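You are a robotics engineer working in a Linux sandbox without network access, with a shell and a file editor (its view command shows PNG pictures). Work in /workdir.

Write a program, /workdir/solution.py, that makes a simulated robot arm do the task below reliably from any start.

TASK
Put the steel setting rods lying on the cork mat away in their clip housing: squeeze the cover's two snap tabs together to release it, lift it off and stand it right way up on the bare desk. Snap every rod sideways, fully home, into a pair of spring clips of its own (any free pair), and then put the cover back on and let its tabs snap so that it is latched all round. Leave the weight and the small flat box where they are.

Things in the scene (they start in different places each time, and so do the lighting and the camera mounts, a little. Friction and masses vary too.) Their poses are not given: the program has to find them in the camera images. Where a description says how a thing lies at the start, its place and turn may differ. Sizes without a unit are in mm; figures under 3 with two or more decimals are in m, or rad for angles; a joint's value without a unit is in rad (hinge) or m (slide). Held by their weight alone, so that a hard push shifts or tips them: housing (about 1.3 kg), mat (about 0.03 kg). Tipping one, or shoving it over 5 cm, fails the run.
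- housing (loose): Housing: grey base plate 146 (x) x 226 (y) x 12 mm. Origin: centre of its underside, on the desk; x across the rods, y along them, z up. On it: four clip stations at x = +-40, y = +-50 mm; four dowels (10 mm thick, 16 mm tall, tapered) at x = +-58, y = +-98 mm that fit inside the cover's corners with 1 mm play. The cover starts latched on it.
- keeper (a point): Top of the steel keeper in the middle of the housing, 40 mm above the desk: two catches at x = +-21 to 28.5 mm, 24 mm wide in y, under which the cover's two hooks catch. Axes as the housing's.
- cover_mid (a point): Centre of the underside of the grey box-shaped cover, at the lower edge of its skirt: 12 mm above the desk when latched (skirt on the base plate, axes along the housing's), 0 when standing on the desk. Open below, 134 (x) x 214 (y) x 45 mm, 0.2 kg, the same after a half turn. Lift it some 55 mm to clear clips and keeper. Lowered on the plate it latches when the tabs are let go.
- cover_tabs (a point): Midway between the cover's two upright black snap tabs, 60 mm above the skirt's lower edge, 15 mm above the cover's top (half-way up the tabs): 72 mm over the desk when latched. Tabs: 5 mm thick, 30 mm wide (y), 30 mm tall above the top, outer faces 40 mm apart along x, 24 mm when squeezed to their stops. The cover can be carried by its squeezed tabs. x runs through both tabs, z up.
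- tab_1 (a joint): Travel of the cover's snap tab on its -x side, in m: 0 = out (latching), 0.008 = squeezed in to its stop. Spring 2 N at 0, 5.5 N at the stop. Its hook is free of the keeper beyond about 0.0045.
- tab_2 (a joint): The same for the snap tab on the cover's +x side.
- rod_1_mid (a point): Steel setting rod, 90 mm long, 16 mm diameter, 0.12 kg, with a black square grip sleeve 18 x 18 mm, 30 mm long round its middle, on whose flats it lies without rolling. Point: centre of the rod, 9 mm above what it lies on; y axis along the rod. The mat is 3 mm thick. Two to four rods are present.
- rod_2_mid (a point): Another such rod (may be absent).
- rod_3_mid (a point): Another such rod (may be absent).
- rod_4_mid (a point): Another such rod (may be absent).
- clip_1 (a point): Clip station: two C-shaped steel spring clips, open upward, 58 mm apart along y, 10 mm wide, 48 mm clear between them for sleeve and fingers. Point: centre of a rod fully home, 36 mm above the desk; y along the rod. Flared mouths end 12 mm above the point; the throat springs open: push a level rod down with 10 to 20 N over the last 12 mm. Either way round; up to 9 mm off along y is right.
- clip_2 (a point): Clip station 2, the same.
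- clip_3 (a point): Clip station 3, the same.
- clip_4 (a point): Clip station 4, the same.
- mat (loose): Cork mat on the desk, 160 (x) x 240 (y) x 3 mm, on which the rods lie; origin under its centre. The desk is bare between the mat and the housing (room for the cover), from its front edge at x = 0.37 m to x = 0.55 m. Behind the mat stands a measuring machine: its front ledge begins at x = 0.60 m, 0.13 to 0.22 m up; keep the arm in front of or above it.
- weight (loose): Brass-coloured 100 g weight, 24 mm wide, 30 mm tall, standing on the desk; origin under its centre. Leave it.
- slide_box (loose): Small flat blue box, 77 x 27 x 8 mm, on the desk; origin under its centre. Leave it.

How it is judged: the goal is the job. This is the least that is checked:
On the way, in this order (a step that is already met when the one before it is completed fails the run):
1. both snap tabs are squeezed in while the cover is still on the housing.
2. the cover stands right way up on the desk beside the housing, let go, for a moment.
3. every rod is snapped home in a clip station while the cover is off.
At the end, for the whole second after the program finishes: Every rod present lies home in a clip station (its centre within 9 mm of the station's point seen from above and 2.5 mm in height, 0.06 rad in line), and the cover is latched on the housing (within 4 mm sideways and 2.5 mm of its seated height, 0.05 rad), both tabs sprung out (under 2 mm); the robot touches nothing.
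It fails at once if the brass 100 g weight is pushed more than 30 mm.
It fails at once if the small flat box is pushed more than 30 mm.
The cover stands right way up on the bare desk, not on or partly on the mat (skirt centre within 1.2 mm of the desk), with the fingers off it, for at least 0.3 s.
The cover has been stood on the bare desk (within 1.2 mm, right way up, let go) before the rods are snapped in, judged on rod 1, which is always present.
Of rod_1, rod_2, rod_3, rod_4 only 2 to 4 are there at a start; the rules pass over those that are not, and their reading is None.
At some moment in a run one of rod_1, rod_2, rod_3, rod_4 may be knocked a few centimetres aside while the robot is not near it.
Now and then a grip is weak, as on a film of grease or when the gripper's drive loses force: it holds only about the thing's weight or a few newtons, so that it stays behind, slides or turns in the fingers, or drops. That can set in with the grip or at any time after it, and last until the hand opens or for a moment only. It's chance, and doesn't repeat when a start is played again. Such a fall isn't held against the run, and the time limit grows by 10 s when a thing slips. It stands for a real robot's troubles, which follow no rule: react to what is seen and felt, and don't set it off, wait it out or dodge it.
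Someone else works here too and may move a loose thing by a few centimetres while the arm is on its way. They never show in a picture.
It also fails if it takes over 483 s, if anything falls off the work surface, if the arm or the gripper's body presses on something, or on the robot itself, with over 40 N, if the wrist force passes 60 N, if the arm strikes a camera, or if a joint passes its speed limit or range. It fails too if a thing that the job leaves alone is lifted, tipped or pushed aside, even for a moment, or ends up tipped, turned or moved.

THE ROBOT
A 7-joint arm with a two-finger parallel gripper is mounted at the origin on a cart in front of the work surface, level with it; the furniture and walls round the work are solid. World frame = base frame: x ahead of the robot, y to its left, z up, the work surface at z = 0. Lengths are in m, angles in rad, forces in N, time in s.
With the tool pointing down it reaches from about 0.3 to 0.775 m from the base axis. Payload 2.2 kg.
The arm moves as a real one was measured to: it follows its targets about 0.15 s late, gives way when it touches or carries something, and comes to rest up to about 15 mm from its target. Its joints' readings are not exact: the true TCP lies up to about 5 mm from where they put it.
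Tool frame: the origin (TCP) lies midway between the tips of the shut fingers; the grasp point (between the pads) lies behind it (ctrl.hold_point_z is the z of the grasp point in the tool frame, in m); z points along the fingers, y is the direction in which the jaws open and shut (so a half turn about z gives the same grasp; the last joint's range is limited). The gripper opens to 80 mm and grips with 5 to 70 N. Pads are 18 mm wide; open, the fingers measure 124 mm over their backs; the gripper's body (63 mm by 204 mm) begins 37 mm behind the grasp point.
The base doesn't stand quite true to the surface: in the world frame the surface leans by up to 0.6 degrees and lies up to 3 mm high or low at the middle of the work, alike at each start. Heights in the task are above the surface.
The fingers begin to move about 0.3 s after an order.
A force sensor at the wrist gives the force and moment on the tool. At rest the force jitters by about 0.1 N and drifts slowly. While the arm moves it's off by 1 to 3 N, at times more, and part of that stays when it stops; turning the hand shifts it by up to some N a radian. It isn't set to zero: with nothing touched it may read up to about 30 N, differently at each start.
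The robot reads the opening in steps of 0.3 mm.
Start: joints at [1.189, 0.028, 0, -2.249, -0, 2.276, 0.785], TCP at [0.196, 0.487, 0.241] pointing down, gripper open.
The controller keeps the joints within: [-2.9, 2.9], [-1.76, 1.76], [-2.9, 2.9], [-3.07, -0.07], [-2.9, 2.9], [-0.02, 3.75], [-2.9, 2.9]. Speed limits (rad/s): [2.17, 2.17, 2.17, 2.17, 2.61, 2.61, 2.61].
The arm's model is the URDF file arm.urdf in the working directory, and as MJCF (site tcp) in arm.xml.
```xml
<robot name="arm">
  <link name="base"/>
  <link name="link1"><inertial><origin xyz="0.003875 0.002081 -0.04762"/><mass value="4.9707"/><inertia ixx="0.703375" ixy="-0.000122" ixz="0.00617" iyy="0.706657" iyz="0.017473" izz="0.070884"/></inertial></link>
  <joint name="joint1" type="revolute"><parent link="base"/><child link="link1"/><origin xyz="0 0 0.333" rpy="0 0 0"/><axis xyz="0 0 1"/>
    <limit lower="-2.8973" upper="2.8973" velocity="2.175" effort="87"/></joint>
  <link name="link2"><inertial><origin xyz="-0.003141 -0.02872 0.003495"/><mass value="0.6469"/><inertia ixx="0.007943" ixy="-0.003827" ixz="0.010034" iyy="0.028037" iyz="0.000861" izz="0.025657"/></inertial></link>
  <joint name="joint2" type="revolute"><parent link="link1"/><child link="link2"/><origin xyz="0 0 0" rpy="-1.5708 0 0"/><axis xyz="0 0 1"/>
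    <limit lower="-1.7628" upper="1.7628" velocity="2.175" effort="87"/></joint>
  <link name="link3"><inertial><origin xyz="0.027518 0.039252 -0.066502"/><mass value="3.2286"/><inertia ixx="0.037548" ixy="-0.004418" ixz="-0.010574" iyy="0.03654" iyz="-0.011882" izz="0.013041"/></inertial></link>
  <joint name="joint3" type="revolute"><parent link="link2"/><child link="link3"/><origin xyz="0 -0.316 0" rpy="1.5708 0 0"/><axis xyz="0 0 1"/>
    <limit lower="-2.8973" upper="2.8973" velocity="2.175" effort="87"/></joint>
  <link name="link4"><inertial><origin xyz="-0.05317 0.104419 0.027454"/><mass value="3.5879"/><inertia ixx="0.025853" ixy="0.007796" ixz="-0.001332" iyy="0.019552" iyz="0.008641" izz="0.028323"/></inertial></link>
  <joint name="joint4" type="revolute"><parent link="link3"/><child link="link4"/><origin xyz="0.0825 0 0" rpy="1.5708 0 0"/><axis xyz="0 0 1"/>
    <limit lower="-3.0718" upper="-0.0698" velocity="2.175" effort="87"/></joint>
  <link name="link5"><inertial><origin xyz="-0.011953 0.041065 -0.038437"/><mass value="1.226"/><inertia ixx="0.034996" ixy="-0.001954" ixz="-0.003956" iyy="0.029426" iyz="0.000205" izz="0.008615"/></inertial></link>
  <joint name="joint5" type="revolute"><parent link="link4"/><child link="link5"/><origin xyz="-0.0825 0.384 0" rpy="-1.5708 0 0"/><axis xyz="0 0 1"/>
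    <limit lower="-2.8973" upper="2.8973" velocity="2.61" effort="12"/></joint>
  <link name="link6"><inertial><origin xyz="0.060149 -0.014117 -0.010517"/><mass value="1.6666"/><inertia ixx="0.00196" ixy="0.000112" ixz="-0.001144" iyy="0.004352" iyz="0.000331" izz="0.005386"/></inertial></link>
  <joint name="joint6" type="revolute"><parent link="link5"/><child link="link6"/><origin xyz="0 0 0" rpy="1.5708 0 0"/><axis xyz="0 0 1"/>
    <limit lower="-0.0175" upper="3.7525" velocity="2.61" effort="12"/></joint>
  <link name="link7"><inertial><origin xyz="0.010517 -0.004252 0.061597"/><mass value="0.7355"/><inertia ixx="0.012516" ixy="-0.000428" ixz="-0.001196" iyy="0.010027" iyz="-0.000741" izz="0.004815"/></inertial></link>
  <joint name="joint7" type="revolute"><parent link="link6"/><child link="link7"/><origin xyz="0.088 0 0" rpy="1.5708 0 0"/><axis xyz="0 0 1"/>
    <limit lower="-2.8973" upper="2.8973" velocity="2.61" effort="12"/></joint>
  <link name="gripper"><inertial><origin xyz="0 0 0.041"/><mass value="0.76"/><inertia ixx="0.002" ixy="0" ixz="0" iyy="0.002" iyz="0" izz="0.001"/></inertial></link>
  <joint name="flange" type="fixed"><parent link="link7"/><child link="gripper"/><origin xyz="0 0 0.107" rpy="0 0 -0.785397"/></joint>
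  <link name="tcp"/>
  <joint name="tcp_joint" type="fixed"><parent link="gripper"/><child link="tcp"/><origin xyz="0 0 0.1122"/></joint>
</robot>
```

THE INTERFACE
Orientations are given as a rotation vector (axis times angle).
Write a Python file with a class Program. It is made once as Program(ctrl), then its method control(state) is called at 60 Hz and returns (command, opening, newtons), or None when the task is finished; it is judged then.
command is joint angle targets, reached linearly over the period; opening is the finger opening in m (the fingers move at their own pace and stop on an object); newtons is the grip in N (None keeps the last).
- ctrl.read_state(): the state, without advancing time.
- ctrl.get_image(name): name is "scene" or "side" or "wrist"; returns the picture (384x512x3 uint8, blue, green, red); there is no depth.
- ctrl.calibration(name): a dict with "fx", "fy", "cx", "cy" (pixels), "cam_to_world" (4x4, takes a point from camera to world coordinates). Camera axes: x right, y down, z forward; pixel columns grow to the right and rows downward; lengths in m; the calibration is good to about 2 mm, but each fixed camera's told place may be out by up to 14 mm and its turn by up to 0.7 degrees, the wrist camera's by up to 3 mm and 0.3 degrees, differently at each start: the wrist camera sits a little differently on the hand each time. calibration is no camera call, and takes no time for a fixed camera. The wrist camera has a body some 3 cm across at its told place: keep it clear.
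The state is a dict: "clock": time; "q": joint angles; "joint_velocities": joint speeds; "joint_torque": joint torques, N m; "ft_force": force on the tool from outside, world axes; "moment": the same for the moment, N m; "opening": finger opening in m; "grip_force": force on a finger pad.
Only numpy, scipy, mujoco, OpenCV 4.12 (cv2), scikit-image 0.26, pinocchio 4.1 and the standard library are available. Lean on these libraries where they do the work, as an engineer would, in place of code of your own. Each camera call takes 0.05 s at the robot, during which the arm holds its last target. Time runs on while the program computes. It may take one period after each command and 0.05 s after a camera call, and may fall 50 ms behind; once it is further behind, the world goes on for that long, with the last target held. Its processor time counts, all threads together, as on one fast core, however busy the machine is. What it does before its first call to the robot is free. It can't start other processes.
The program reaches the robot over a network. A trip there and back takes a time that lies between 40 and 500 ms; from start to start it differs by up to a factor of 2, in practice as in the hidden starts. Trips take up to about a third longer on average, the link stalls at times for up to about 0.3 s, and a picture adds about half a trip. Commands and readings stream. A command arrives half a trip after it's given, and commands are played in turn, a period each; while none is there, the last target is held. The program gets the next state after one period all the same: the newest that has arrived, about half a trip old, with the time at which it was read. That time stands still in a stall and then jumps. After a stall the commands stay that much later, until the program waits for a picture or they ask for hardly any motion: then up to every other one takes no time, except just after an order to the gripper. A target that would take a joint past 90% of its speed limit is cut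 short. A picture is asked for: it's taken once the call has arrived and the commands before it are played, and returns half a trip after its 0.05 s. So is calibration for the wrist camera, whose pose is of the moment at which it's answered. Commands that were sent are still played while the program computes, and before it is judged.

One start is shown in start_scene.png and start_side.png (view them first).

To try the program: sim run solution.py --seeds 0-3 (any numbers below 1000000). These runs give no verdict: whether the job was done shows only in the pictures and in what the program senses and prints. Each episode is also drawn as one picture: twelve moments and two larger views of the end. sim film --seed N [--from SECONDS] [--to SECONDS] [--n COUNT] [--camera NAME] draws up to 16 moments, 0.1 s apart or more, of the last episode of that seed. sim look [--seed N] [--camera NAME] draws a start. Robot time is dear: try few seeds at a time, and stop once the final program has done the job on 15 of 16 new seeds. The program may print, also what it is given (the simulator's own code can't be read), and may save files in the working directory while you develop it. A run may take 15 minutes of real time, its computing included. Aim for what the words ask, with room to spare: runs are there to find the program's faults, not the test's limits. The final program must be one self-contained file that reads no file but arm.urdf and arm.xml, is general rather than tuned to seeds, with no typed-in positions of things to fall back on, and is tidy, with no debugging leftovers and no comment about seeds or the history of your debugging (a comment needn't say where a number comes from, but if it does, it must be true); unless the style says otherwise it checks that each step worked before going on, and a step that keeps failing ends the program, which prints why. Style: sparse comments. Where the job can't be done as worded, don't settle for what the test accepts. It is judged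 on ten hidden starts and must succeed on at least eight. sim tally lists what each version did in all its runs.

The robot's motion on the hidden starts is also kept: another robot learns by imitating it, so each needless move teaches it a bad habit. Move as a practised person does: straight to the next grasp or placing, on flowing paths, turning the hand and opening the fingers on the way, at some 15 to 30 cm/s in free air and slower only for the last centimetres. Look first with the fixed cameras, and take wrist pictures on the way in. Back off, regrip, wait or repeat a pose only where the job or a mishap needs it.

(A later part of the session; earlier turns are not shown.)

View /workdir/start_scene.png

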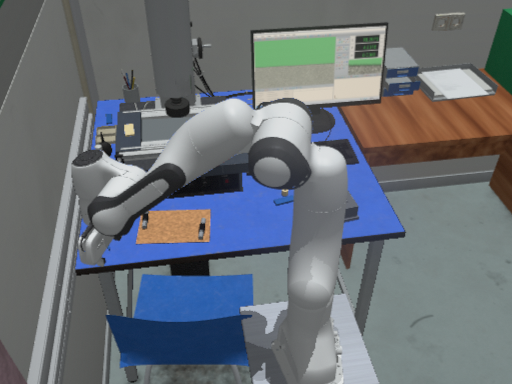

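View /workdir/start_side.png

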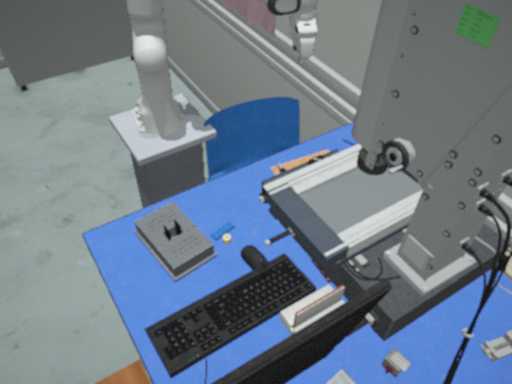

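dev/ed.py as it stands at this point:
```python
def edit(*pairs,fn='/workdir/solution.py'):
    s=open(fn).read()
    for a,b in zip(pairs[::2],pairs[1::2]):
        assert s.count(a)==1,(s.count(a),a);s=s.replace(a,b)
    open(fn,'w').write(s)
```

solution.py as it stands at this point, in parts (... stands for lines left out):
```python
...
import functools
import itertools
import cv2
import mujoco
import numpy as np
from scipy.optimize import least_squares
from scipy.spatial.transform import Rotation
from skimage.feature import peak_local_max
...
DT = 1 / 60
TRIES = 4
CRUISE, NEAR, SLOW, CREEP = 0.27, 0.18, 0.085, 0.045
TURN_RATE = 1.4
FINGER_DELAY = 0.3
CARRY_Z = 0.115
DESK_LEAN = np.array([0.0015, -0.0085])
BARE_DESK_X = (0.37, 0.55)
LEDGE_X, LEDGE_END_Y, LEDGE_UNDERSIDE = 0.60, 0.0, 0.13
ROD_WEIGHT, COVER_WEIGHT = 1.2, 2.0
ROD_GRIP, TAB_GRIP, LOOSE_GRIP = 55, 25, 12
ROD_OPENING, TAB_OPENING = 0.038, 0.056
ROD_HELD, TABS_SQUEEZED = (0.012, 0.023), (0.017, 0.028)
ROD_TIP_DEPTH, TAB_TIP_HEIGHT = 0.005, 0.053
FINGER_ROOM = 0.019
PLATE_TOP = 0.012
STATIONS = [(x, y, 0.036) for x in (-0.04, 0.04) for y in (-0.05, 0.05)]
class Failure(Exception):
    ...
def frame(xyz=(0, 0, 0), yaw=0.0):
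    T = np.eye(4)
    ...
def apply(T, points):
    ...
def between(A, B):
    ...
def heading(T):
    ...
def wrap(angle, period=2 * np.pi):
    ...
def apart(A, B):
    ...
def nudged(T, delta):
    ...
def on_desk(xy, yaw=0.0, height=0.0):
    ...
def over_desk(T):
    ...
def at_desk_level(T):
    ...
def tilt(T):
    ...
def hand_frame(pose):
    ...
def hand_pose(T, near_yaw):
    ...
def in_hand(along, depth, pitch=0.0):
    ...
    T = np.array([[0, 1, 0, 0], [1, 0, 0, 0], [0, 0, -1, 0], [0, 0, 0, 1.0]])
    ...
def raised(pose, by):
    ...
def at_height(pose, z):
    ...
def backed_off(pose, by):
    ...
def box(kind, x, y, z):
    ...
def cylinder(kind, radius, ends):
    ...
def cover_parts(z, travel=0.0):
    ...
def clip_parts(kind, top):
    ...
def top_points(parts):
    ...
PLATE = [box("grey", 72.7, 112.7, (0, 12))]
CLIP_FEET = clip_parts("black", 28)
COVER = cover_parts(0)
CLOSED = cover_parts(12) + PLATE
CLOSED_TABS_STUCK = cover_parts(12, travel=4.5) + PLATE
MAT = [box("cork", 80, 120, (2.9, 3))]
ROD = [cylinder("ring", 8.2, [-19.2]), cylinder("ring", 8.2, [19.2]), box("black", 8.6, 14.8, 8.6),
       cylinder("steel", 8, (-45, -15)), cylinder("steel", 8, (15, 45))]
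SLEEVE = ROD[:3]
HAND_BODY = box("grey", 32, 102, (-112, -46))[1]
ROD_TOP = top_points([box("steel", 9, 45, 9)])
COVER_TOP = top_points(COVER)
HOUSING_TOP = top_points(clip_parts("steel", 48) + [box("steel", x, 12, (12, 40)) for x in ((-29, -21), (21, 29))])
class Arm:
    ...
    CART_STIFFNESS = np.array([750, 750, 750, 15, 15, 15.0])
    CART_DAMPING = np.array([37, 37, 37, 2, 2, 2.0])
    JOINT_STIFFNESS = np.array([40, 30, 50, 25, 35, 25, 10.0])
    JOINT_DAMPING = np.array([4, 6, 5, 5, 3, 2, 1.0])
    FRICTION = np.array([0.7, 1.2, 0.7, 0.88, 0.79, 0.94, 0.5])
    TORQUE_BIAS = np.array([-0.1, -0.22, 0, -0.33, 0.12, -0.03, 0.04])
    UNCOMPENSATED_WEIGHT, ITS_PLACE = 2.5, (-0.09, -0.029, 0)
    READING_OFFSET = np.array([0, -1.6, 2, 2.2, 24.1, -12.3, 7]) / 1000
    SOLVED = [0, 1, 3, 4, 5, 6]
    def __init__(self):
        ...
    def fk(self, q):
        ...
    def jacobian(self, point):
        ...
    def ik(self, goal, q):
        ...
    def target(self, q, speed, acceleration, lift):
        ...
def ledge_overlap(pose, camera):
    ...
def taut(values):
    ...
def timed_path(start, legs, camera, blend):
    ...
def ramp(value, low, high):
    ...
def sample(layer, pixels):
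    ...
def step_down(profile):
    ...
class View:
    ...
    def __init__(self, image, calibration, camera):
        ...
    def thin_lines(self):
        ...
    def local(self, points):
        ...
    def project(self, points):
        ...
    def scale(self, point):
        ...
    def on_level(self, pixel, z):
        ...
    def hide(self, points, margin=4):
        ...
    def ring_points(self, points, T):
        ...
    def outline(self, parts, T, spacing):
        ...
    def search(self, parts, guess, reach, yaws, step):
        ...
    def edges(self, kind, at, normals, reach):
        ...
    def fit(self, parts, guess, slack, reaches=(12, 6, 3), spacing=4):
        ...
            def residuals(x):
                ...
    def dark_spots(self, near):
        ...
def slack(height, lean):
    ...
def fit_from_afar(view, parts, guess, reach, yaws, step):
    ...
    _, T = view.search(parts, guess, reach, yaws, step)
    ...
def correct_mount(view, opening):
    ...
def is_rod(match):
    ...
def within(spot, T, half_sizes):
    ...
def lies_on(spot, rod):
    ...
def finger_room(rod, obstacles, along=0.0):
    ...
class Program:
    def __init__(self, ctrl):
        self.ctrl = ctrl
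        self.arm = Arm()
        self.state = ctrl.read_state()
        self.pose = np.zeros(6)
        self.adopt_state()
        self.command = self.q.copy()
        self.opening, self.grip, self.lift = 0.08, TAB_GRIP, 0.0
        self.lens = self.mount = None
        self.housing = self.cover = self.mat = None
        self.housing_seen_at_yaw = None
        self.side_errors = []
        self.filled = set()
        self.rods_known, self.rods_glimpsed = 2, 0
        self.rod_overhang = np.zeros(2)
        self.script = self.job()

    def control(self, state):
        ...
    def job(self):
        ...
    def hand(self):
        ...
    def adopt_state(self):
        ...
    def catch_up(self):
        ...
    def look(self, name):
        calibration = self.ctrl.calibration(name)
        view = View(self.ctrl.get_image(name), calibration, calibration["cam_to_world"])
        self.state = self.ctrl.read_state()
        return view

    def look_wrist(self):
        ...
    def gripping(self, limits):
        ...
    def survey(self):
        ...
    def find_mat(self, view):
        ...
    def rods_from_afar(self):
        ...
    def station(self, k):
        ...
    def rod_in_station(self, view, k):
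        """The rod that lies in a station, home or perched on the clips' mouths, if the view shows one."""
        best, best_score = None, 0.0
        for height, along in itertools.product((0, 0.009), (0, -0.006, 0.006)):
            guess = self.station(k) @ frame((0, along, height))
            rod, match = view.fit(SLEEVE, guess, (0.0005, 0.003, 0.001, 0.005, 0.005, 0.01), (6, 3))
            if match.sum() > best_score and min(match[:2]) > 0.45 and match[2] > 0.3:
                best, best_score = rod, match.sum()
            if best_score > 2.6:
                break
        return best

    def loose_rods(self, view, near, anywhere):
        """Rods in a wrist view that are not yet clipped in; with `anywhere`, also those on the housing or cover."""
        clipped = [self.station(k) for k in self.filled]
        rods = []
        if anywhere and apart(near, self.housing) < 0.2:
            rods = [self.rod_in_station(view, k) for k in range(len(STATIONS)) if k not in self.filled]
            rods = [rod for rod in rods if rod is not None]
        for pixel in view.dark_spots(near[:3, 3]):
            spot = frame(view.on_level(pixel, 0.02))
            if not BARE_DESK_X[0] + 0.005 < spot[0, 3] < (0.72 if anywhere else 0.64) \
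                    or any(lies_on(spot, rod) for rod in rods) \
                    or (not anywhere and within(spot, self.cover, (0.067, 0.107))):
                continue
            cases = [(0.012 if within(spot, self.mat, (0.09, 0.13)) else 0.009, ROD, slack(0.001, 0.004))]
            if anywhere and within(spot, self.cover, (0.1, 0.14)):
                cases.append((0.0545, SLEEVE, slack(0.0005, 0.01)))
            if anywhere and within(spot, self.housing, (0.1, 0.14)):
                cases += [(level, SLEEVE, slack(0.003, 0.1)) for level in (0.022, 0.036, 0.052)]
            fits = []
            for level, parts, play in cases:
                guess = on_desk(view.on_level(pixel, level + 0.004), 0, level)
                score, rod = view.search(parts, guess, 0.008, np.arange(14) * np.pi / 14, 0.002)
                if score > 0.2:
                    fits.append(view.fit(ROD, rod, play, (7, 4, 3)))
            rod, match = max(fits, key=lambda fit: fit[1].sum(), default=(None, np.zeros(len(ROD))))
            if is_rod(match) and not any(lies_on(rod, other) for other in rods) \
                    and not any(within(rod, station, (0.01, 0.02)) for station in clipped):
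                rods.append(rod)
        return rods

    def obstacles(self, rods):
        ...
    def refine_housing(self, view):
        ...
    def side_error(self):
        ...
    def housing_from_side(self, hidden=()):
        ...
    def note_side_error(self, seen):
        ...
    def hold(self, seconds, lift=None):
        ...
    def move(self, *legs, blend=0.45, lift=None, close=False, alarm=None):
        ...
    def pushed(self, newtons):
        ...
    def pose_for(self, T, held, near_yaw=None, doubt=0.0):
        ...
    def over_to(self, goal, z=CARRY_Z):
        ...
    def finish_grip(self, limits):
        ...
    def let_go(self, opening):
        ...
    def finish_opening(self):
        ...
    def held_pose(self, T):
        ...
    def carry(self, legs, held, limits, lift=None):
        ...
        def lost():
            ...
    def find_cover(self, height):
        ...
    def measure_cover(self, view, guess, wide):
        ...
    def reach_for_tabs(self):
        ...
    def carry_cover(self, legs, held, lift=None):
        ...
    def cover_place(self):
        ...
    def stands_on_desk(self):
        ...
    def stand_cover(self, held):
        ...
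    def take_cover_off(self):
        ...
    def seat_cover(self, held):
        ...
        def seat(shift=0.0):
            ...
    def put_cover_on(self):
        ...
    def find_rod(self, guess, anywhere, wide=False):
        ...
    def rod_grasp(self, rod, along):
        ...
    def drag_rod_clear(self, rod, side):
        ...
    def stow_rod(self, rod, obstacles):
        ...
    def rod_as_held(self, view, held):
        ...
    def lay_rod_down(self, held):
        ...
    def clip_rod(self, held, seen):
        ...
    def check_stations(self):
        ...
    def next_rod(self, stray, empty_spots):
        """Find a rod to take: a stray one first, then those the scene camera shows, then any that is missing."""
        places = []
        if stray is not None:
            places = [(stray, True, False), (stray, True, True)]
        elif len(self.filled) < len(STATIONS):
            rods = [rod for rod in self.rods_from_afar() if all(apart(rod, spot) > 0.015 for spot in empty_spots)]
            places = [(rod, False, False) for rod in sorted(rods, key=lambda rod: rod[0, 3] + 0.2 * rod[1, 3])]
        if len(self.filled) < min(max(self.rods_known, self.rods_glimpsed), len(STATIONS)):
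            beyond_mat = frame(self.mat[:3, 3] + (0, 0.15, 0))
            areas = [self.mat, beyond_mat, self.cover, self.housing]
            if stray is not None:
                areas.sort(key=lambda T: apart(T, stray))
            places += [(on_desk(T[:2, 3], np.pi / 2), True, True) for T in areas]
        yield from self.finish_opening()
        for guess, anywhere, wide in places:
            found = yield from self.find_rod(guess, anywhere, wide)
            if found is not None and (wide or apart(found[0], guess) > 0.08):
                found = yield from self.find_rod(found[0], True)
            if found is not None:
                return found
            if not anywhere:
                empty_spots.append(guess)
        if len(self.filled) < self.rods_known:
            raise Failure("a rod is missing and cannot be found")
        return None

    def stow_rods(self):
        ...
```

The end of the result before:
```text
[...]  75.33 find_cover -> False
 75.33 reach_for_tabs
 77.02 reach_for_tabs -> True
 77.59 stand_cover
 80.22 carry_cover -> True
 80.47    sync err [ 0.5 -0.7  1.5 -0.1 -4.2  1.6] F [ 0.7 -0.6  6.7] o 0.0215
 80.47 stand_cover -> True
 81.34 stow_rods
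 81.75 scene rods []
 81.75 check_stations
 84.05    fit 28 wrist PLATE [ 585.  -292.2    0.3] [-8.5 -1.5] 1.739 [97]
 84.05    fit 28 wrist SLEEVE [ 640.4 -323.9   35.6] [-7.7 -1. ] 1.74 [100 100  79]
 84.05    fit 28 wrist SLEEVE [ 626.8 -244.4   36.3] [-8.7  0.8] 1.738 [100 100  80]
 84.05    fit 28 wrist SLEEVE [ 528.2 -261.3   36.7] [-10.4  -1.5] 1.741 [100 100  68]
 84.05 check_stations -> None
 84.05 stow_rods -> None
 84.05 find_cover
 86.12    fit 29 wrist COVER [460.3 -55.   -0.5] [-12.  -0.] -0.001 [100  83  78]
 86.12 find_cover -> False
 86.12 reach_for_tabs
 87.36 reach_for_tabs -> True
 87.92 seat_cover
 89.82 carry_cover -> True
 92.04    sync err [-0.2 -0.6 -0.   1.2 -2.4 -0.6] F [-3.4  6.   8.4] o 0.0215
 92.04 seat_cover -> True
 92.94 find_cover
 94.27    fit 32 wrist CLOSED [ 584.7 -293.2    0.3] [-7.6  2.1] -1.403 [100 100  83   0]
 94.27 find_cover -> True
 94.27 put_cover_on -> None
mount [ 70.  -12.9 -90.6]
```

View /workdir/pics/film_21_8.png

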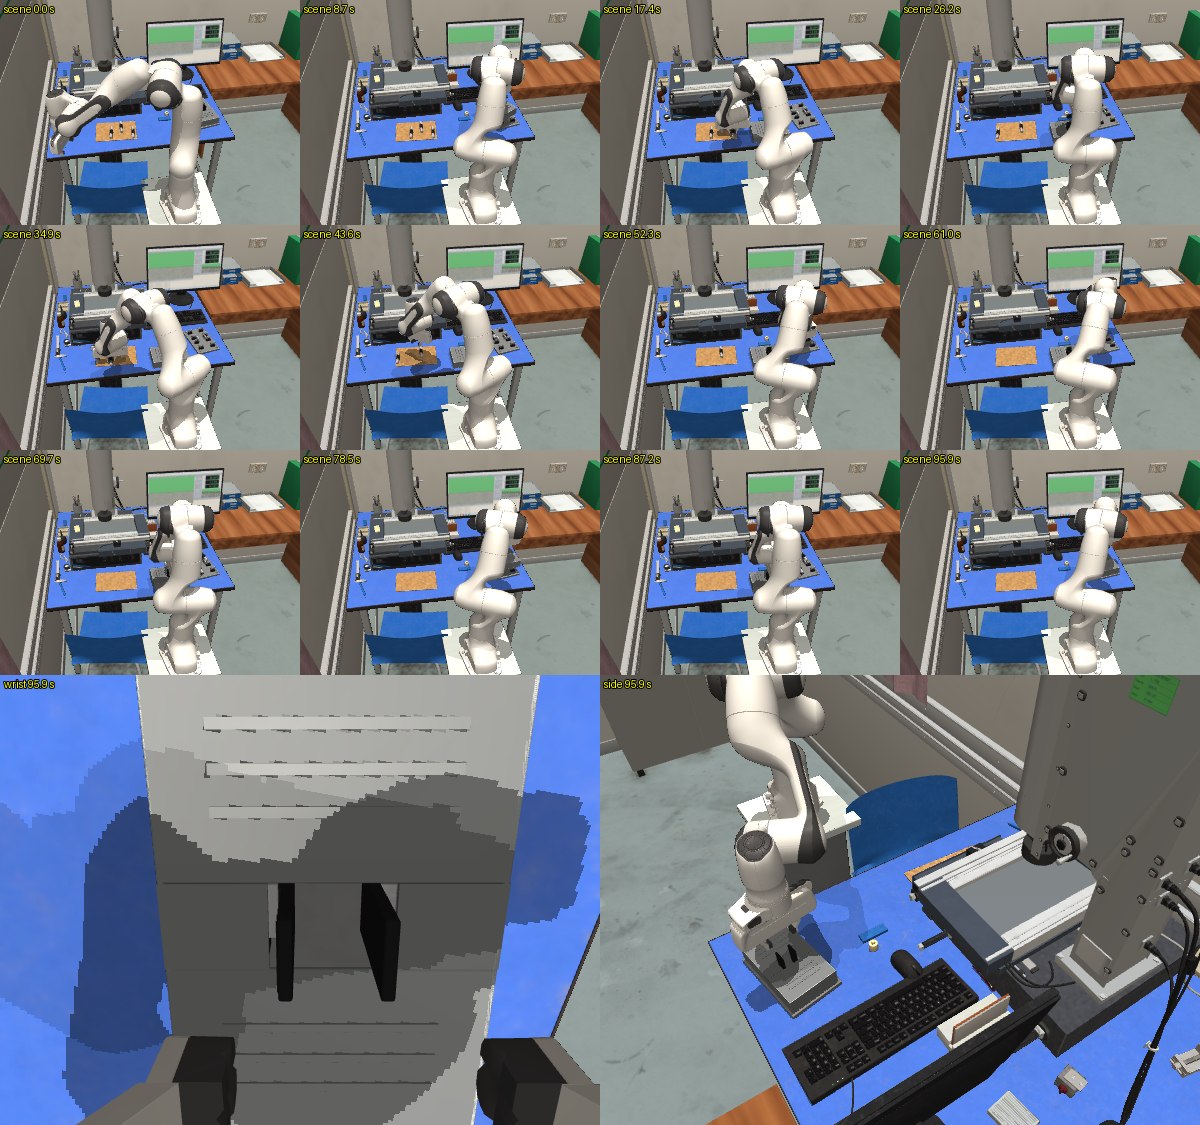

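```bash
cd /workdir/dev; python3 - <<'E'
from ed import edit
edit('''        view = View(self.ctrl.get_image(name), calibration, calibration["cam_to_world"])
''','''        camera = frame(self.scene_error if name == "scene" else np.zeros(3)) @ calibration["cam_to_world"]
        view = View(self.ctrl.get_image(name), calibration, camera)
''',
'''        self.side_errors = []
''','''        self.side_errors = []
        self.scene_error = np.zeros(3)
''',
'''            if within(spot, self.mat, (0.13, 0.22)) and BARE_DESK_X[0] + 0.02 < spot[0, 3] < LEDGE_X \\
                    and not within(spot, self.cover, (0.1, 0.12)):
''','''            if within(spot, self.mat, (0.1, 0.22)) and not within(spot, self.cover, (0.1, 0.12)):
''',
'''            cases = [(0.012 if within(spot, self.mat, (0.09, 0.13)) else 0.009, ROD, slack(0.001, 0.004))]
''','''            around = view.project(apply(spot, [(0.02, 0, 0), (-0.02, 0, 0), (0, 0.02, 0), (0, -0.02, 0)]))
            on_mat = sample(view.maps["cork"], around[None]).max() > 0.5
            cases = [(0.012 if on_mat else 0.009, ROD, slack(0.001, 0.004))]
''',
'''min(match[:2]) > 0.45 and match[2] > 0.3:''','''match[:2].sum() > 0.95 and match[2] > 0.3:''',
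'''            if found is not None:
                return found
''','''            if found is not None:
                if not anywhere and apart(found[0], guess) < 0.05:
                    self.scene_error[:2] += found[0][:2, 3] - guess[:2, 3]
                return found
''')
E
cd ..; sed -n 1,60p solution.py;  sed -n '/the job$/,$p' solution.py; awk 'length>120' solution.py
```

```text
"""Put the setting rods away in their clip housing: cover off, rods in, cover on."""

import functools
import itertools

import cv2
import mujoco
import numpy as np
from scipy.optimize import least_squares
from scipy.spatial.transform import Rotation
from skimage.feature import peak_local_max

cv2.setNumThreads(1)

DT = 1 / 60
TRIES = 4
CRUISE, NEAR, SLOW, CREEP = 0.27, 0.18, 0.085, 0.045
TURN_RATE = 1.4
FINGER_DELAY = 0.3
CARRY_Z = 0.115

DESK_LEAN = np.array([0.0015, -0.0085])
BARE_DESK_X = (0.37, 0.55)
LEDGE_X, LEDGE_END_Y, LEDGE_UNDERSIDE = 0.60, 0.0, 0.13

ROD_WEIGHT, COVER_WEIGHT = 1.2, 2.0
ROD_GRIP, TAB_GRIP, LOOSE_GRIP = 55, 25, 12
ROD_OPENING, TAB_OPENING = 0.038, 0.056
ROD_HELD, TABS_SQUEEZED = (0.012, 0.023), (0.017, 0.028)
ROD_TIP_DEPTH, TAB_TIP_HEIGHT = 0.005, 0.053
FINGER_ROOM = 0.019
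PLATE_TOP = 0.012
STATIONS = [(x, y, 0.036) for x in (-0.04, 0.04) for y in (-0.05, 0.05)]


class Failure(Exception):
    pass


# ---------------------------------------------------------------- geometry

def frame(xyz=(0, 0, 0), yaw=0.0):
    T = np.eye(4)
    T[:2, :2] = [[np.cos(yaw), -np.sin(yaw)], [np.sin(yaw), np.cos(yaw)]]
    T[:3, 3] = xyz
    return T


def apply(T, points):
    return np.asarray(points) @ T[:3, :3].T + T[:3, 3]


def between(A, B):
    """Frame B as seen from frame A."""
    return np.linalg.inv(A) @ B


def heading(T):
    return np.arctan2(T[1, 0], T[0, 0])

# ---------------------------------------------------------------- the job

class Program:
    def __init__(self, ctrl):
        self.ctrl = ctrl
        self.arm = Arm()
        self.state = ctrl.read_state()
        self.pose = np.zeros(6)
        self.adopt_state()
        self.command = self.q.copy()
        self.opening, self.grip, self.lift = 0.08, TAB_GRIP, 0.0
        self.lens = self.mount = None
        self.housing = self.cover = self.mat = None
        self.housing_seen_at_yaw = None
        self.side_errors = []
        self.scene_error = np.zeros(3)
        self.filled = set()
        self.rods_known, self.rods_glimpsed = 2, 0
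        self.rod_overhang = np.zeros(2)
        self.script = self.job()

    def control(self, state):
        self.state = state
        try:
            next(self.script)
        except StopIteration:
            return None
        except Failure as failure:
            print(f"Stopped: {failure}")
            return None
        return self.command, self.opening, self.grip

    def job(self):
        self.survey()
        yield from self.take_cover_off()
        yield from self.stow_rods()
        yield from self.put_cover_on()
        print(f"Done: {len(self.filled)} rods clipped in, cover latched.")

    # ---- senses

    def hand(self):
        return self.arm.fk(self.state["q"])

    def adopt_state(self):
        self.q = self.state["q"].copy()
        self.pose = hand_pose(self.hand(), self.pose[5])

    def catch_up(self):
        """Wait until every command has been played; the state is then that of the arm at its last target."""
        self.ctrl.calibration("wrist")
        self.state = self.ctrl.read_state()

    def look(self, name):
        calibration = self.ctrl.calibration(name)
        camera = frame(self.scene_error if name == "scene" else np.zeros(3)) @ calibration["cam_to_world"]
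        view = View(self.ctrl.get_image(name), calibration, camera)
        self.state = self.ctrl.read_state()
        return view

    def look_wrist(self):
        for _ in range(TRIES):
            image = self.ctrl.get_image("wrist")
            self.state = self.ctrl.read_state()
            if np.abs(self.state["joint_velocities"]).max() < 0.03:
                break
        self.adopt_state()
        hand, half = self.hand(), 1000 * self.state["opening"] / 2
        view = View(image, self.lens, hand @ self.mount)
        for side in (-1, 1):
            tip = box("grey", 7.5, (side * (half - 1), side * (half + 13)), (-1, 0))[1]
            root = box("grey", 11, (side * (half - 1), side * (half + 28)), (-46, -30))[1]
            view.hide(apply(hand, np.vstack([tip, root])))
        return view

    def gripping(self, limits):
        return limits[0] < self.state["opening"] < limits[1]

    def survey(self):
        view = self.look("side")
        self.housing, match = fit_from_afar(view, CLOSED, on_desk((0.55, 0)), (0.14, 0.42), np.arange(16) * np.pi / 16,
                                            0.012)
        if match < 0.4:
            raise Failure("the side camera does not show the housing")
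        image = self.ctrl.get_image("wrist")
        self.lens = self.ctrl.calibration("wrist")
        self.state = self.ctrl.read_state()
        told = between(self.arm.fk(self.state["q"] - Arm.READING_OFFSET), self.lens["cam_to_world"])
        self.mount = correct_mount(View(image, self.lens, told), self.state["opening"])

    def find_mat(self, view):
        mat, match = fit_from_afar(view, MAT, on_desk((0.5, 0.1)), (0.1, 0.4), np.arange(12) * np.pi / 12, 0.015)
        if match > 0.4:
            self.mat = mat
        elif self.mat is None:
            raise Failure("the scene camera does not show the mat")

    def rods_from_afar(self):
        """Rough poses, from the scene camera, of the rods on and round the mat."""
        view = self.look("scene")
        self.find_mat(view)
        rods = []
        for pixel in view.dark_spots(self.mat[:3, 3]):
            spot = on_desk(view.on_level(pixel, 0.012), 0, 0.012)
            if within(spot, self.mat, (0.1, 0.22)) and not within(spot, self.cover, (0.1, 0.12)):
                score, rod = view.search(ROD[2:], spot, 0.004, np.arange(16) * np.pi / 16, 0.004)
                tones = sample(view.tone, view.project(apply(rod, np.outer((0, -0.031, 0.031), (0, 1, 0))))[None])[0]
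                if score > 0.25 and tones[1:].min() - tones[0] > 0.3 and not any(lies_on(rod, r) for r in rods):
                    rods.append(rod)
        self.rods_glimpsed = max(self.rods_glimpsed, len(self.filled) + len(rods))
        return rods

    def station(self, k):
        return self.housing @ frame(STATIONS[k])

    def rod_in_station(self, view, k):
        """The rod that lies in a station, home or perched on the clips' mouths, if the view shows one."""
        best, best_score = None, 0.0
        for height, along in itertools.product((0, 0.009), (0, -0.006, 0.006)):
            guess = self.station(k) @ frame((0, along, height))
            rod, match = view.fit(SLEEVE, guess, (0.0005, 0.003, 0.001, 0.005, 0.005, 0.01), (6, 3))
            if match.sum() > best_score and match[:2].sum() > 0.95 and match[2] > 0.3:
                best, best_score = rod, match.sum()
            if best_score > 2.6:
                break
        return best

    def loose_rods(self, view, near, anywhere):
        """Rods in a wrist view that are not yet clipped in; with `anywhere`, also those on the housing or cover."""
        clipped = [self.station(k) for k in self.filled]
        rods = []
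        if anywhere and apart(near, self.housing) < 0.2:
            rods = [self.rod_in_station(view, k) for k in range(len(STATIONS)) if k not in self.filled]
            rods = [rod for rod in rods if rod is not None]
        for pixel in view.dark_spots(near[:3, 3]):
            spot = frame(view.on_level(pixel, 0.02))
            if not BARE_DESK_X[0] + 0.005 < spot[0, 3] < (0.72 if anywhere else 0.64) \
                    or any(lies_on(spot, rod) for rod in rods) \
                    or (not anywhere and within(spot, self.cover, (0.067, 0.107))):
                continue
            around = view.project(apply(spot, [(0.02, 0, 0), (-0.02, 0, 0), (0, 0.02, 0), (0, -0.02, 0)]))
            on_mat = sample(view.maps["cork"], around[None]).max() > 0.5
            cases = [(0.012 if on_mat else 0.009, ROD, slack(0.001, 0.004))]
            if anywhere and within(spot, self.cover, (0.1, 0.14)):
                cases.append((0.0545, SLEEVE, slack(0.0005, 0.01)))
            if anywhere and within(spot, self.housing, (0.1, 0.14)):
                cases += [(level, SLEEVE, slack(0.003, 0.1)) for level in (0.022, 0.036, 0.052)]
            fits = []
            for level, parts, play in cases:
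                guess = on_desk(view.on_level(pixel, level + 0.004), 0, level)
                score, rod = view.search(parts, guess, 0.008, np.arange(14) * np.pi / 14, 0.002)
                if score > 0.2:
                    fits.append(view.fit(ROD, rod, play, (7, 4, 3)))
            rod, match = max(fits, key=lambda fit: fit[1].sum(), default=(None, np.zeros(len(ROD))))
            if is_rod(match) and not any(lies_on(rod, other) for other in rods) \
                    and not any(within(rod, station, (0.01, 0.02)) for station in clipped):
                rods.append(rod)
        return rods

    def obstacles(self, rods):
        rods = rods + [self.station(k) for k in self.filled]
        return np.vstack([apply(self.housing, HOUSING_TOP), apply(self.cover, COVER_TOP)]
                         + [apply(rod, ROD_TOP) for rod in rods])

    def refine_housing(self, view):
        stay_score, _ = view.search(PLATE + CLIP_FEET, self.housing, 0, [0], 0.005)
        score, guess = view.search(PLATE + CLIP_FEET, self.housing, 0.055, np.arange(-3, 4) * 0.08, 0.005)
        housing, match = view.fit(PLATE, guess if score > 1.25 * stay_score else self.housing, slack(0, 0))
        if match[0] > 0.6:
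            self.housing, self.housing_seen_at_yaw = housing, self.pose[5]
        return match[0] > 0.6

    def side_error(self):
        return np.median(self.side_errors, axis=0) if self.side_errors else np.zeros(6)

    def housing_from_side(self, hidden=()):
        """The open housing as the side camera places it, or None; `hidden` are things in the way."""
        view = self.look("side")
        for points in hidden:
            view.hide(points - self.side_error()[:3], 5)
        housing, match = fit_from_afar(view, PLATE, self.housing, 0.07, np.arange(-3, 4) * 0.08, 0.007)
        return housing if match > 0.5 else None

    def note_side_error(self, seen):
        if seen is not None:
            turn = wrap(heading(self.housing) - heading(seen), np.pi)
            self.side_errors.append(np.r_[self.housing[:3, 3] - seen[:3, 3], 0, 0, turn])

    # ---- movement

    def hold(self, seconds, lift=None):
        """Stay put while the upward pull changes to `lift`."""
        for self.lift in np.linspace(self.lift, self.lift if lift is None else lift, round(seconds / DT) + 1)[1:]:
            self.command = self.arm.target(self.q, np.zeros(7), np.zeros(7), self.lift)
            yield

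    def move(self, *legs, blend=0.45, lift=None, close=False, alarm=None):
        """Run through (pose, speed) legs without stopping; False if `alarm` cut the move short.

        The upward pull changes to `lift` towards the end; with `close` the fingers start shutting on arrival.
        """
        path = timed_path(self.pose, legs, self.mount[:3, 3], blend)
        last = len(path) - 1
        lifts = (self.lift, self.lift if lift is None else lift)
        speed, index, pace, stopping = np.zeros(7), 0.0, 1.0, False
        while index < last and pace > 0:
            stopping = stopping or (alarm is not None and alarm())
            pace -= DT / 0.25 * stopping
            index = min(index + pace, last)
            whole = min(int(index), last - 1)
            self.pose = path[whole] + (index - whole) * (path[whole + 1] - path[whole])
            left = (last - index) * DT
            self.lift = np.interp(left, (0.05, 0.45), lifts[::-1])
            if close and not stopping and left < FINGER_DELAY + 0.05:
                self.opening = 0.0
            q = self.arm.ik(hand_frame(self.pose), self.q)
            new_speed = (q - self.q) / DT
            self.command = self.arm.target(q, new_speed, (new_speed - speed) / DT, self.lift)
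            self.q, speed = q, new_speed
            yield
        yield from self.hold(0.05)
        if stopping:
            self.catch_up()
            self.adopt_state()
        return not stopping

    def pushed(self, newtons):
        """An alarm for the upward force on the hand rising by `newtons` from now."""
        rest = self.state["ft_force"][2]
        return lambda: self.state["ft_force"][2] - rest > newtons

    def pose_for(self, T, held, near_yaw=None, doubt=0.0):
        """Hand pose that brings the held thing to T, whichever safe way round is nearer the present or given yaw."""
        near_yaw = self.pose[5] if near_yaw is None else near_yaw
        options = []
        for half_turn in (0, np.pi):
            pose = hand_pose(T @ frame(yaw=half_turn) @ np.linalg.inv(held), 0)
            wrist = wrap(np.pi / 4 + np.arctan2(pose[1], pose[0]) - pose[5])
            pose[5] = np.pi / 4 + np.arctan2(pose[1], pose[0]) - wrist
            overlap = max(ledge_overlap(raised(pose, 0.03), self.mount[:3, 3]) + doubt, 0)
            options.append((abs(pose[5] - near_yaw) + 200 * overlap + 100 * (abs(wrist) > 2.75), pose))
        return min(options, key=lambda option: option[0])[1]

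    def over_to(self, goal, z=CARRY_Z):
        """Legs that rise to `z`, cross over and end at `goal`."""
        legs = [(goal, CRUISE)]
        distance = np.linalg.norm(goal[:2] - self.pose[:2])
        if goal[2] < z and distance > 0.06:
            legs.insert(0, (at_height(goal + (self.pose - goal) * 0.03 / distance, z), CRUISE))
        if self.pose[2] < z - 0.01:
            clear = at_height(self.pose, min(self.pose[2] + 0.055, z))
            onward = at_height(self.pose + (goal - self.pose) * min(0.06 / (distance + 1e-6), 0.5), z)
            legs[:0] = [(clear, NEAR), (onward, CRUISE)]
        return legs

    def finish_grip(self, limits):
        """Wait for the closing fingers to come to rest; True if they hold something of the expected width."""
        still = self.state
        for _ in range(int(3 / DT)):
            if abs(self.state["opening"] - still["opening"]) > 0.0004:
                still = self.state
            shut = self.state["grip_force"] > 1 or self.state["opening"] < 0.003
            firm = self.gripping(limits) and self.state["grip_force"] > 0.8 * self.grip
            if firm or (shut and self.state["clock"] - still["clock"] > 0.2):
                break
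            yield
        self.adopt_state()
        return self.gripping(limits)

    def let_go(self, opening):
        self.opening, self.grip = opening, max(self.grip, TAB_GRIP)
        yield from self.hold(FINGER_DELAY - 0.05, lift=0.0)

    def finish_opening(self):
        for _ in range(int(3 / DT)):
            if self.state["opening"] > self.opening - 0.008:
                break
            yield
        self.adopt_state()

    def held_pose(self, T):
        """Where a thing that lay at T is in the hand, now that the jaws have centred and squared it."""
        offset = between(self.hand(), T)
        return in_hand(offset[0, 3], offset[2, 3], np.arctan2(-offset[0, 2], -offset[2, 2]))
< truncated lines 345-417 >
... raise Failure("there is no room for the cover between the housing and the mat")
        return on_desk((np.mean(BARE_DESK_X), housing_edge + min(0.04, spare / 2) + 0.107))

    def stands_on_desk(self):
        offset = over_desk(self.cover)
        return (apart(self.cover, self.cover_place()) < 0.015 and abs(wrap(heading(self.cover), np.pi)) < 0.08
                and abs(offset[2, 3]) < 0.003 and tilt(offset) < 0.012)

    def stand_cover(self, held):
        """Carry the gripped cover to the bare desk; True if it is felt to land there flat."""
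        down = self.pose_for(self.cover_place(), held, near_yaw=np.pi / 2)
        top = max(self.pose[2] + 0.04, down[2] + PLATE_TOP + 0.075)
        legs = [(raised(self.pose, 0.02), SLOW), (at_height(self.pose, top), NEAR),
                (at_height(down + (self.pose - down) * 0.1, top), CRUISE), (raised(down, 0.05), CRUISE),
                (raised(down, 0.015), NEAR), (raised(down, -0.001), CREEP)]
        if not (yield from self.carry_cover(legs, held, lift=-2.0)):
            return False
        self.catch_up()
        return self.gripping(TABS_SQUEEZED) and abs(self.hand()[2, 3] - down[2]) < 0.003

    def take_cover_off(self):
        self.cover = self.housing @ frame((0, 0, PLATE_TOP))
        yield from self.find_cover(0.085)
        for _ in range(TRIES):
            stood = False
            reached = yield from self.reach_for_tabs()
            self.find_mat(self.look("scene"))
            if reached and (yield from self.finish_grip(TABS_SQUEEZED)):
                stood = yield from self.stand_cover(self.held_pose(self.cover))
            yield from self.let_go(TAB_OPENING)
            if stood:
                return
            yield from self.finish_opening()
            yield from self.find_cover(0.085)
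            if self.stands_on_desk():
                return
        raise Failure("the cover could not be lifted off and stood on the desk")

    def seat_cover(self, held):
        """Carry the gripped cover over the housing and press it on the plate; True if it went all the way down."""
        def seat(shift=0.0):
            return self.pose_for(self.housing @ frame((0, shift, PLATE_TOP)), held, self.housing_seen_at_yaw)

        hover = raised(seat(), 0.068)
        legs = [(at_height(self.pose, hover[2] - 0.02), NEAR),
                (at_height(self.pose + (hover - self.pose) * 0.1, hover[2]), CRUISE), (hover, CRUISE)]
        if not (yield from self.carry_cover(legs, held)):
            return False
        seen = self.housing_from_side([apply(self.cover, COVER[0][1]), apply(hand_frame(self.pose), HAND_BODY)])
        self.adopt_state()
        if not self.gripping(TABS_SQUEEZED):
            return False
        if seen is not None and apart(nudged(seen, self.side_error()), self.housing) > 0.01:
            self.housing = nudged(seen, self.side_error())
            yield from self.move((raised(seat(), 0.066), NEAR))

        # The skirt passes the rods' ends before the dowels guide it, so it gives way to a rod that sticks out.
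        reach = np.maximum(self.rod_overhang - 0.005, 0)
        passing = seat(np.clip(reach[1] - reach[0], -0.0015, 0.0015))
        legs = [(raised(passing, 0.05), NEAR), (raised(passing, 0.02), SLOW), (seat(), CREEP)]
        yield from self.move(*legs, lift=-5.0, alarm=self.pushed(18))
        self.catch_up()
        self.cover = self.hand() @ held
        return self.hand()[2, 3] - seat()[2] < 0.003

    def put_cover_on(self):
        yield from self.find_cover(0.075)
        for _ in range(TRIES):
            flat = abs(over_desk(self.cover)[2, 3]) < 0.003 and tilt(over_desk(self.cover)) < 0.015
            start_over = False
            if (yield from self.reach_for_tabs()):
                if flat:
                    self.note_side_error(self.housing_from_side())
                if (yield from self.finish_grip(TABS_SQUEEZED)):
                    held = self.held_pose(self.cover)
                    seated = flat and (yield from self.seat_cover(held))
                    if not seated and self.state["opening"] > TABS_SQUEEZED[0]:
                        self.adopt_state()
                        start_over = yield from self.stand_cover(held)
            yield from self.let_go(TAB_OPENING)
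            yield from self.finish_opening()
            if start_over:
                yield from self.stow_rods()
            if (yield from self.find_cover(0.075)):
                return
        raise Failure("the cover would not latch on the housing")

    # ---- rods

    def find_rod(self, guess, anywhere, wide=False):
        """Go above `guess` and look. Returns the best rod to take there and the things round it, or None."""
        self.opening = ROD_OPENING
        hover = self.pose_for(on_desk(guess[:2, 3], heading(guess), guess[2, 3]), in_hand(0, 0), doubt=0.015)
        yield from self.move(*self.over_to(at_height(hover, 0.22 if wide else max(0.105, hover[2] + 0.085))))
        view = self.look_wrist()
        if apart(guess, self.housing) < 0.12:
            self.refine_housing(view)
        rods = self.loose_rods(view, guess, anywhere)
        self.rods_known = max(self.rods_known, len(self.filled) + len(rods))
        options = [(rod, self.obstacles([other for other in rods if other is not rod])) for rod in rods]
        return min(options, key=lambda o: apart(o[0], guess) + (finger_room(*o).min() < FINGER_ROOM), default=None)

    def rod_grasp(self, rod, along):
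        """Hand pose for a rod, leaning back only as far as the machine's ledge demands."""
        for lean in np.arange(0, 0.56, 0.05):
            for pitch in (lean, -lean):
                pose = self.pose_for(rod @ frame((0, along, 0)), in_hand(0, -ROD_TIP_DEPTH, pitch))
                if max(ledge_overlap(backed_off(pose, by), self.mount[:3, 3]) for by in (0, 0.03)) < 0:
                    return pose
        raise Failure("a rod lies too far under the measuring machine")

    def drag_rod_clear(self, rod, side):
        """Draw a hemmed-in rod to its free side with the shut fingertips pressed on its sleeve."""
        self.opening = 0.0
        moved = rod @ frame((side * 0.028, 0, 0))
        start, end = (self.pose_for(T @ frame((side * 0.006, 0, 0)), in_hand(0, 0.009)) for T in (rod, moved))
        if (yield from self.move((raised(start, 0.03), NEAR), (start, CREEP), lift=-5.0, alarm=self.pushed(15))):
            yield from self.move((end, SLOW), alarm=self.pushed(20))
        self.lift = 0.0
        yield from self.move((raised(self.pose, 0.025), NEAR))
        return moved

    def stow_rod(self, rod, obstacles):
        """Take one rod and clip it in. Returns None, or where to look for it if that went wrong."""
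        along = max((0, -0.005, 0.005, -0.026, 0.026, -0.034, 0.034),
                    key=lambda a: min(finger_room(rod, obstacles, a).min(), FINGER_ROOM + 0.003))
        room = finger_room(rod, obstacles, along)
        if room.min() < FINGER_ROOM and room.max() > 0.03 and rod[2, 3] < 0.016:
            return (yield from self.drag_rod_clear(rod, 1 if room[1] > room[0] else -1))
        self.opening = np.clip(0.024 + 2 * (room.min() - FINGER_ROOM), 0.024, ROD_OPENING)
        self.grip = ROD_GRIP
        grasp = self.rod_grasp(rod, along)
        speed = SLOW if room.min() > 0.03 and rod[2, 3] < 0.016 else CREEP
        if not (yield from self.move((backed_off(grasp, 0.03), NEAR), (grasp, speed), close=True,
                                     alarm=self.pushed(10))):
            return rod
        seen = self.housing_from_side() if apart(rod, self.housing) > 0.3 else None
        if not (yield from self.finish_grip(ROD_HELD)):
            return rod
        held = self.held_pose(rod)
        self.lift = ROD_WEIGHT
        if abs(held[2, 1]) > 0.25 or abs(along) > 0.01:
            return (yield from self.lay_rod_down(held))
        return (yield from self.clip_rod(held, seen))

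    def rod_as_held(self, view, held):
        """The rod's pose in the hand as the wrist camera shows it, or None if it has slid or turned too far."""
        camera, view.camera = view.camera, self.mount
        rod, match = view.fit(ROD, held, (0.004, 0.0005, 0.002, 0.003, 0.05, 0.003), (16, 8, 3))
        view.camera = camera
        moved = between(held, rod)
        if max(match[:2]) < 0.5 or tilt(moved) > 0.15 or np.abs(moved[:3, 3]).max() > 0.007:
            return None
        return nudged(held, [rod[0, 3] - held[0, 3], 0, 0, 0, 0, 0])

    def lay_rod_down(self, held):
        """Lay a badly held rod on the emptiest spot of the mat; a loosened grip lets it swing level."""
        yield from self.move((at_height(self.pose, max(self.pose[2], CARRY_Z)), NEAR))
        others = self.rods_from_afar()
        spots = [apply(self.mat, (0, y, 0)) for y in np.arange(-4, 5) * 0.022]
        spot = max(spots, key=lambda s: min([0.07] + [abs(s[1] - other[1, 3]) for other in others]) - 0.01 * s[1])
        place = on_desk((min(spot[0], LEDGE_X - 0.11), spot[1]), np.pi / 2, 0.012)
        down = self.pose_for(place, held)
        fell = yield from self.carry(self.over_to(raised(down, 0.05), CARRY_Z + 0.025), held, ROD_HELD)
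        if fell is not None:
            return at_desk_level(fell)
        self.grip = LOOSE_GRIP
        yield from self.move((raised(down, 0.003), CREEP), alarm=self.pushed(8))
        return place

    def clip_rod(self, held, seen):
        """Carry the gripped rod to a free station and snap it in. Returns None, or where to look for it."""
        k = min(set(range(len(STATIONS))) - self.filled, key=lambda k: apart(self.station(k), self.hand()))
        for hover_z in (CARRY_Z, 0.2):
            hover = at_height(self.pose_for(self.station(k), held), hover_z)
            ahead = hand_frame(hover)[:2, 0]
            if ahead @ (self.housing[:2, 3] - hover[:2]) > 0:
                hover[:2] -= 0.018 * ahead  # brings the plate's end out from behind the fingers
            fell = yield from self.carry(self.over_to(hover), held, ROD_HELD)
            if fell is not None:
                return at_desk_level(fell)
            view = self.look_wrist()
            if not self.gripping(ROD_HELD):
                return self.station(k)
            in_fingers = self.rod_as_held(view, held)
            if in_fingers is None:
                return (yield from self.lay_rod_down(held))
            view.hide(apply(self.hand() @ held, box("grey", 10, 47, 10)[1]))
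            if self.refine_housing(view):
                break
        else:
            raise Failure("the wrist camera does not show the housing")
        self.note_side_error(seen)

        home = self.pose_for(self.station(k), in_fingers)
        rest, too_hard = self.state["ft_force"][2], self.pushed(35)
        yield from self.move((raised(home, 0.034), NEAR), (raised(home, 0.014), SLOW), (home, CREEP), lift=-15.0,
                             alarm=lambda: too_hard() or self.state["opening"] < ROD_HELD[0])
        for harder in (22.0, 28.0, None):
            yield from self.hold(0.1)
            self.catch_up()
            short = self.hand()[2, 3] - home[2]
            if short < 0.003 or harder is None or too_hard() or not self.gripping(ROD_HELD):
                break
            yield from self.hold(0.3, lift=-harder)
        if -0.006 < short < 0.003 and self.state["ft_force"][2] - rest > 7 and self.gripping(ROD_HELD):
            self.filled.add(k)
            return None
        return self.station(k)

    def check_stations(self):
        """Look at the whole housing. Returns None, or a station whose rod is not home, which is free again."""
        self.opening = TAB_OPENING
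        yield from self.move(*self.over_to(self.pose_for(self.housing, in_hand(-0.015, 0.165))))
        view = self.look_wrist()
        if not self.refine_housing(view):
            raise Failure("the wrist camera does not show the housing")
        self.rod_overhang = np.zeros(2)
        for k in sorted(self.filled):
            rod = self.rod_in_station(view, k)
            offset = None if rod is None else between(self.station(k), rod)[:3, 3]
            if offset is None or (np.abs(offset) > (0.003, 0.0085, 0.0045)).any():
                self.filled.remove(k)
                return self.station(k)
            end = int(STATIONS[k][1] > 0)
            self.rod_overhang[end] = max(self.rod_overhang[end], offset[1] * np.sign(STATIONS[k][1]))
        return None

    def next_rod(self, stray, empty_spots):
        """Find a rod to take: a stray one first, then those the scene camera shows, then any that is missing."""
        places = []
        if stray is not None:
            places = [(stray, True, False), (stray, True, True)]
        elif len(self.filled) < len(STATIONS):
            rods = [rod for rod in self.rods_from_afar() if all(apart(rod, spot) > 0.015 for spot in empty_spots)]
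            places = [(rod, False, False) for rod in sorted(rods, key=lambda rod: rod[0, 3] + 0.2 * rod[1, 3])]
        if len(self.filled) < min(max(self.rods_known, self.rods_glimpsed), len(STATIONS)):
            beyond_mat = frame(self.mat[:3, 3] + (0, 0.15, 0))
            areas = [self.mat, beyond_mat, self.cover, self.housing]
            if stray is not None:
                areas.sort(key=lambda T: apart(T, stray))
            places += [(on_desk(T[:2, 3], np.pi / 2), True, True) for T in areas]
        yield from self.finish_opening()
        for guess, anywhere, wide in places:
            found = yield from self.find_rod(guess, anywhere, wide)
            if found is not None and (wide or apart(found[0], guess) > 0.08):
                found = yield from self.find_rod(found[0], True)
            if found is not None:
                if not anywhere and apart(found[0], guess) < 0.05:
                    self.scene_error[:2] += found[0][:2, 3] - guess[:2, 3]
                return found
            if not anywhere:
                empty_spots.append(guess)
        if len(self.filled) < self.rods_known:
            raise Failure("a rod is missing and cannot be found")
        return None

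    def stow_rods(self):
        """Clip in rods until none is left and all are seen home. Starts while the fingers open."""
        stray, setbacks, empty_spots = None, 0, []
        while setbacks < 2 * TRIES:
            found = yield from self.next_rod(stray, empty_spots)
            if found is None:
                stray = yield from self.check_stations()
                if stray is None:
                    return
            else:
                stray = yield from self.stow_rod(*found)
                yield from self.let_go(ROD_OPENING)
            setbacks += stray is not None
        raise Failure("a rod keeps failing to snap home")
        torque += self.jacobian(T[:3, 3])[2] * lift + self.jacobian(apply(T, self.ITS_PLACE))[2] * self.UNCOMPENSATED_WEIGHT
        return shift, free[:, reach] & free[:, reach + 6], strength[rows, k] > (0.15 if kind in ("black", "tab") else 0.3)
```

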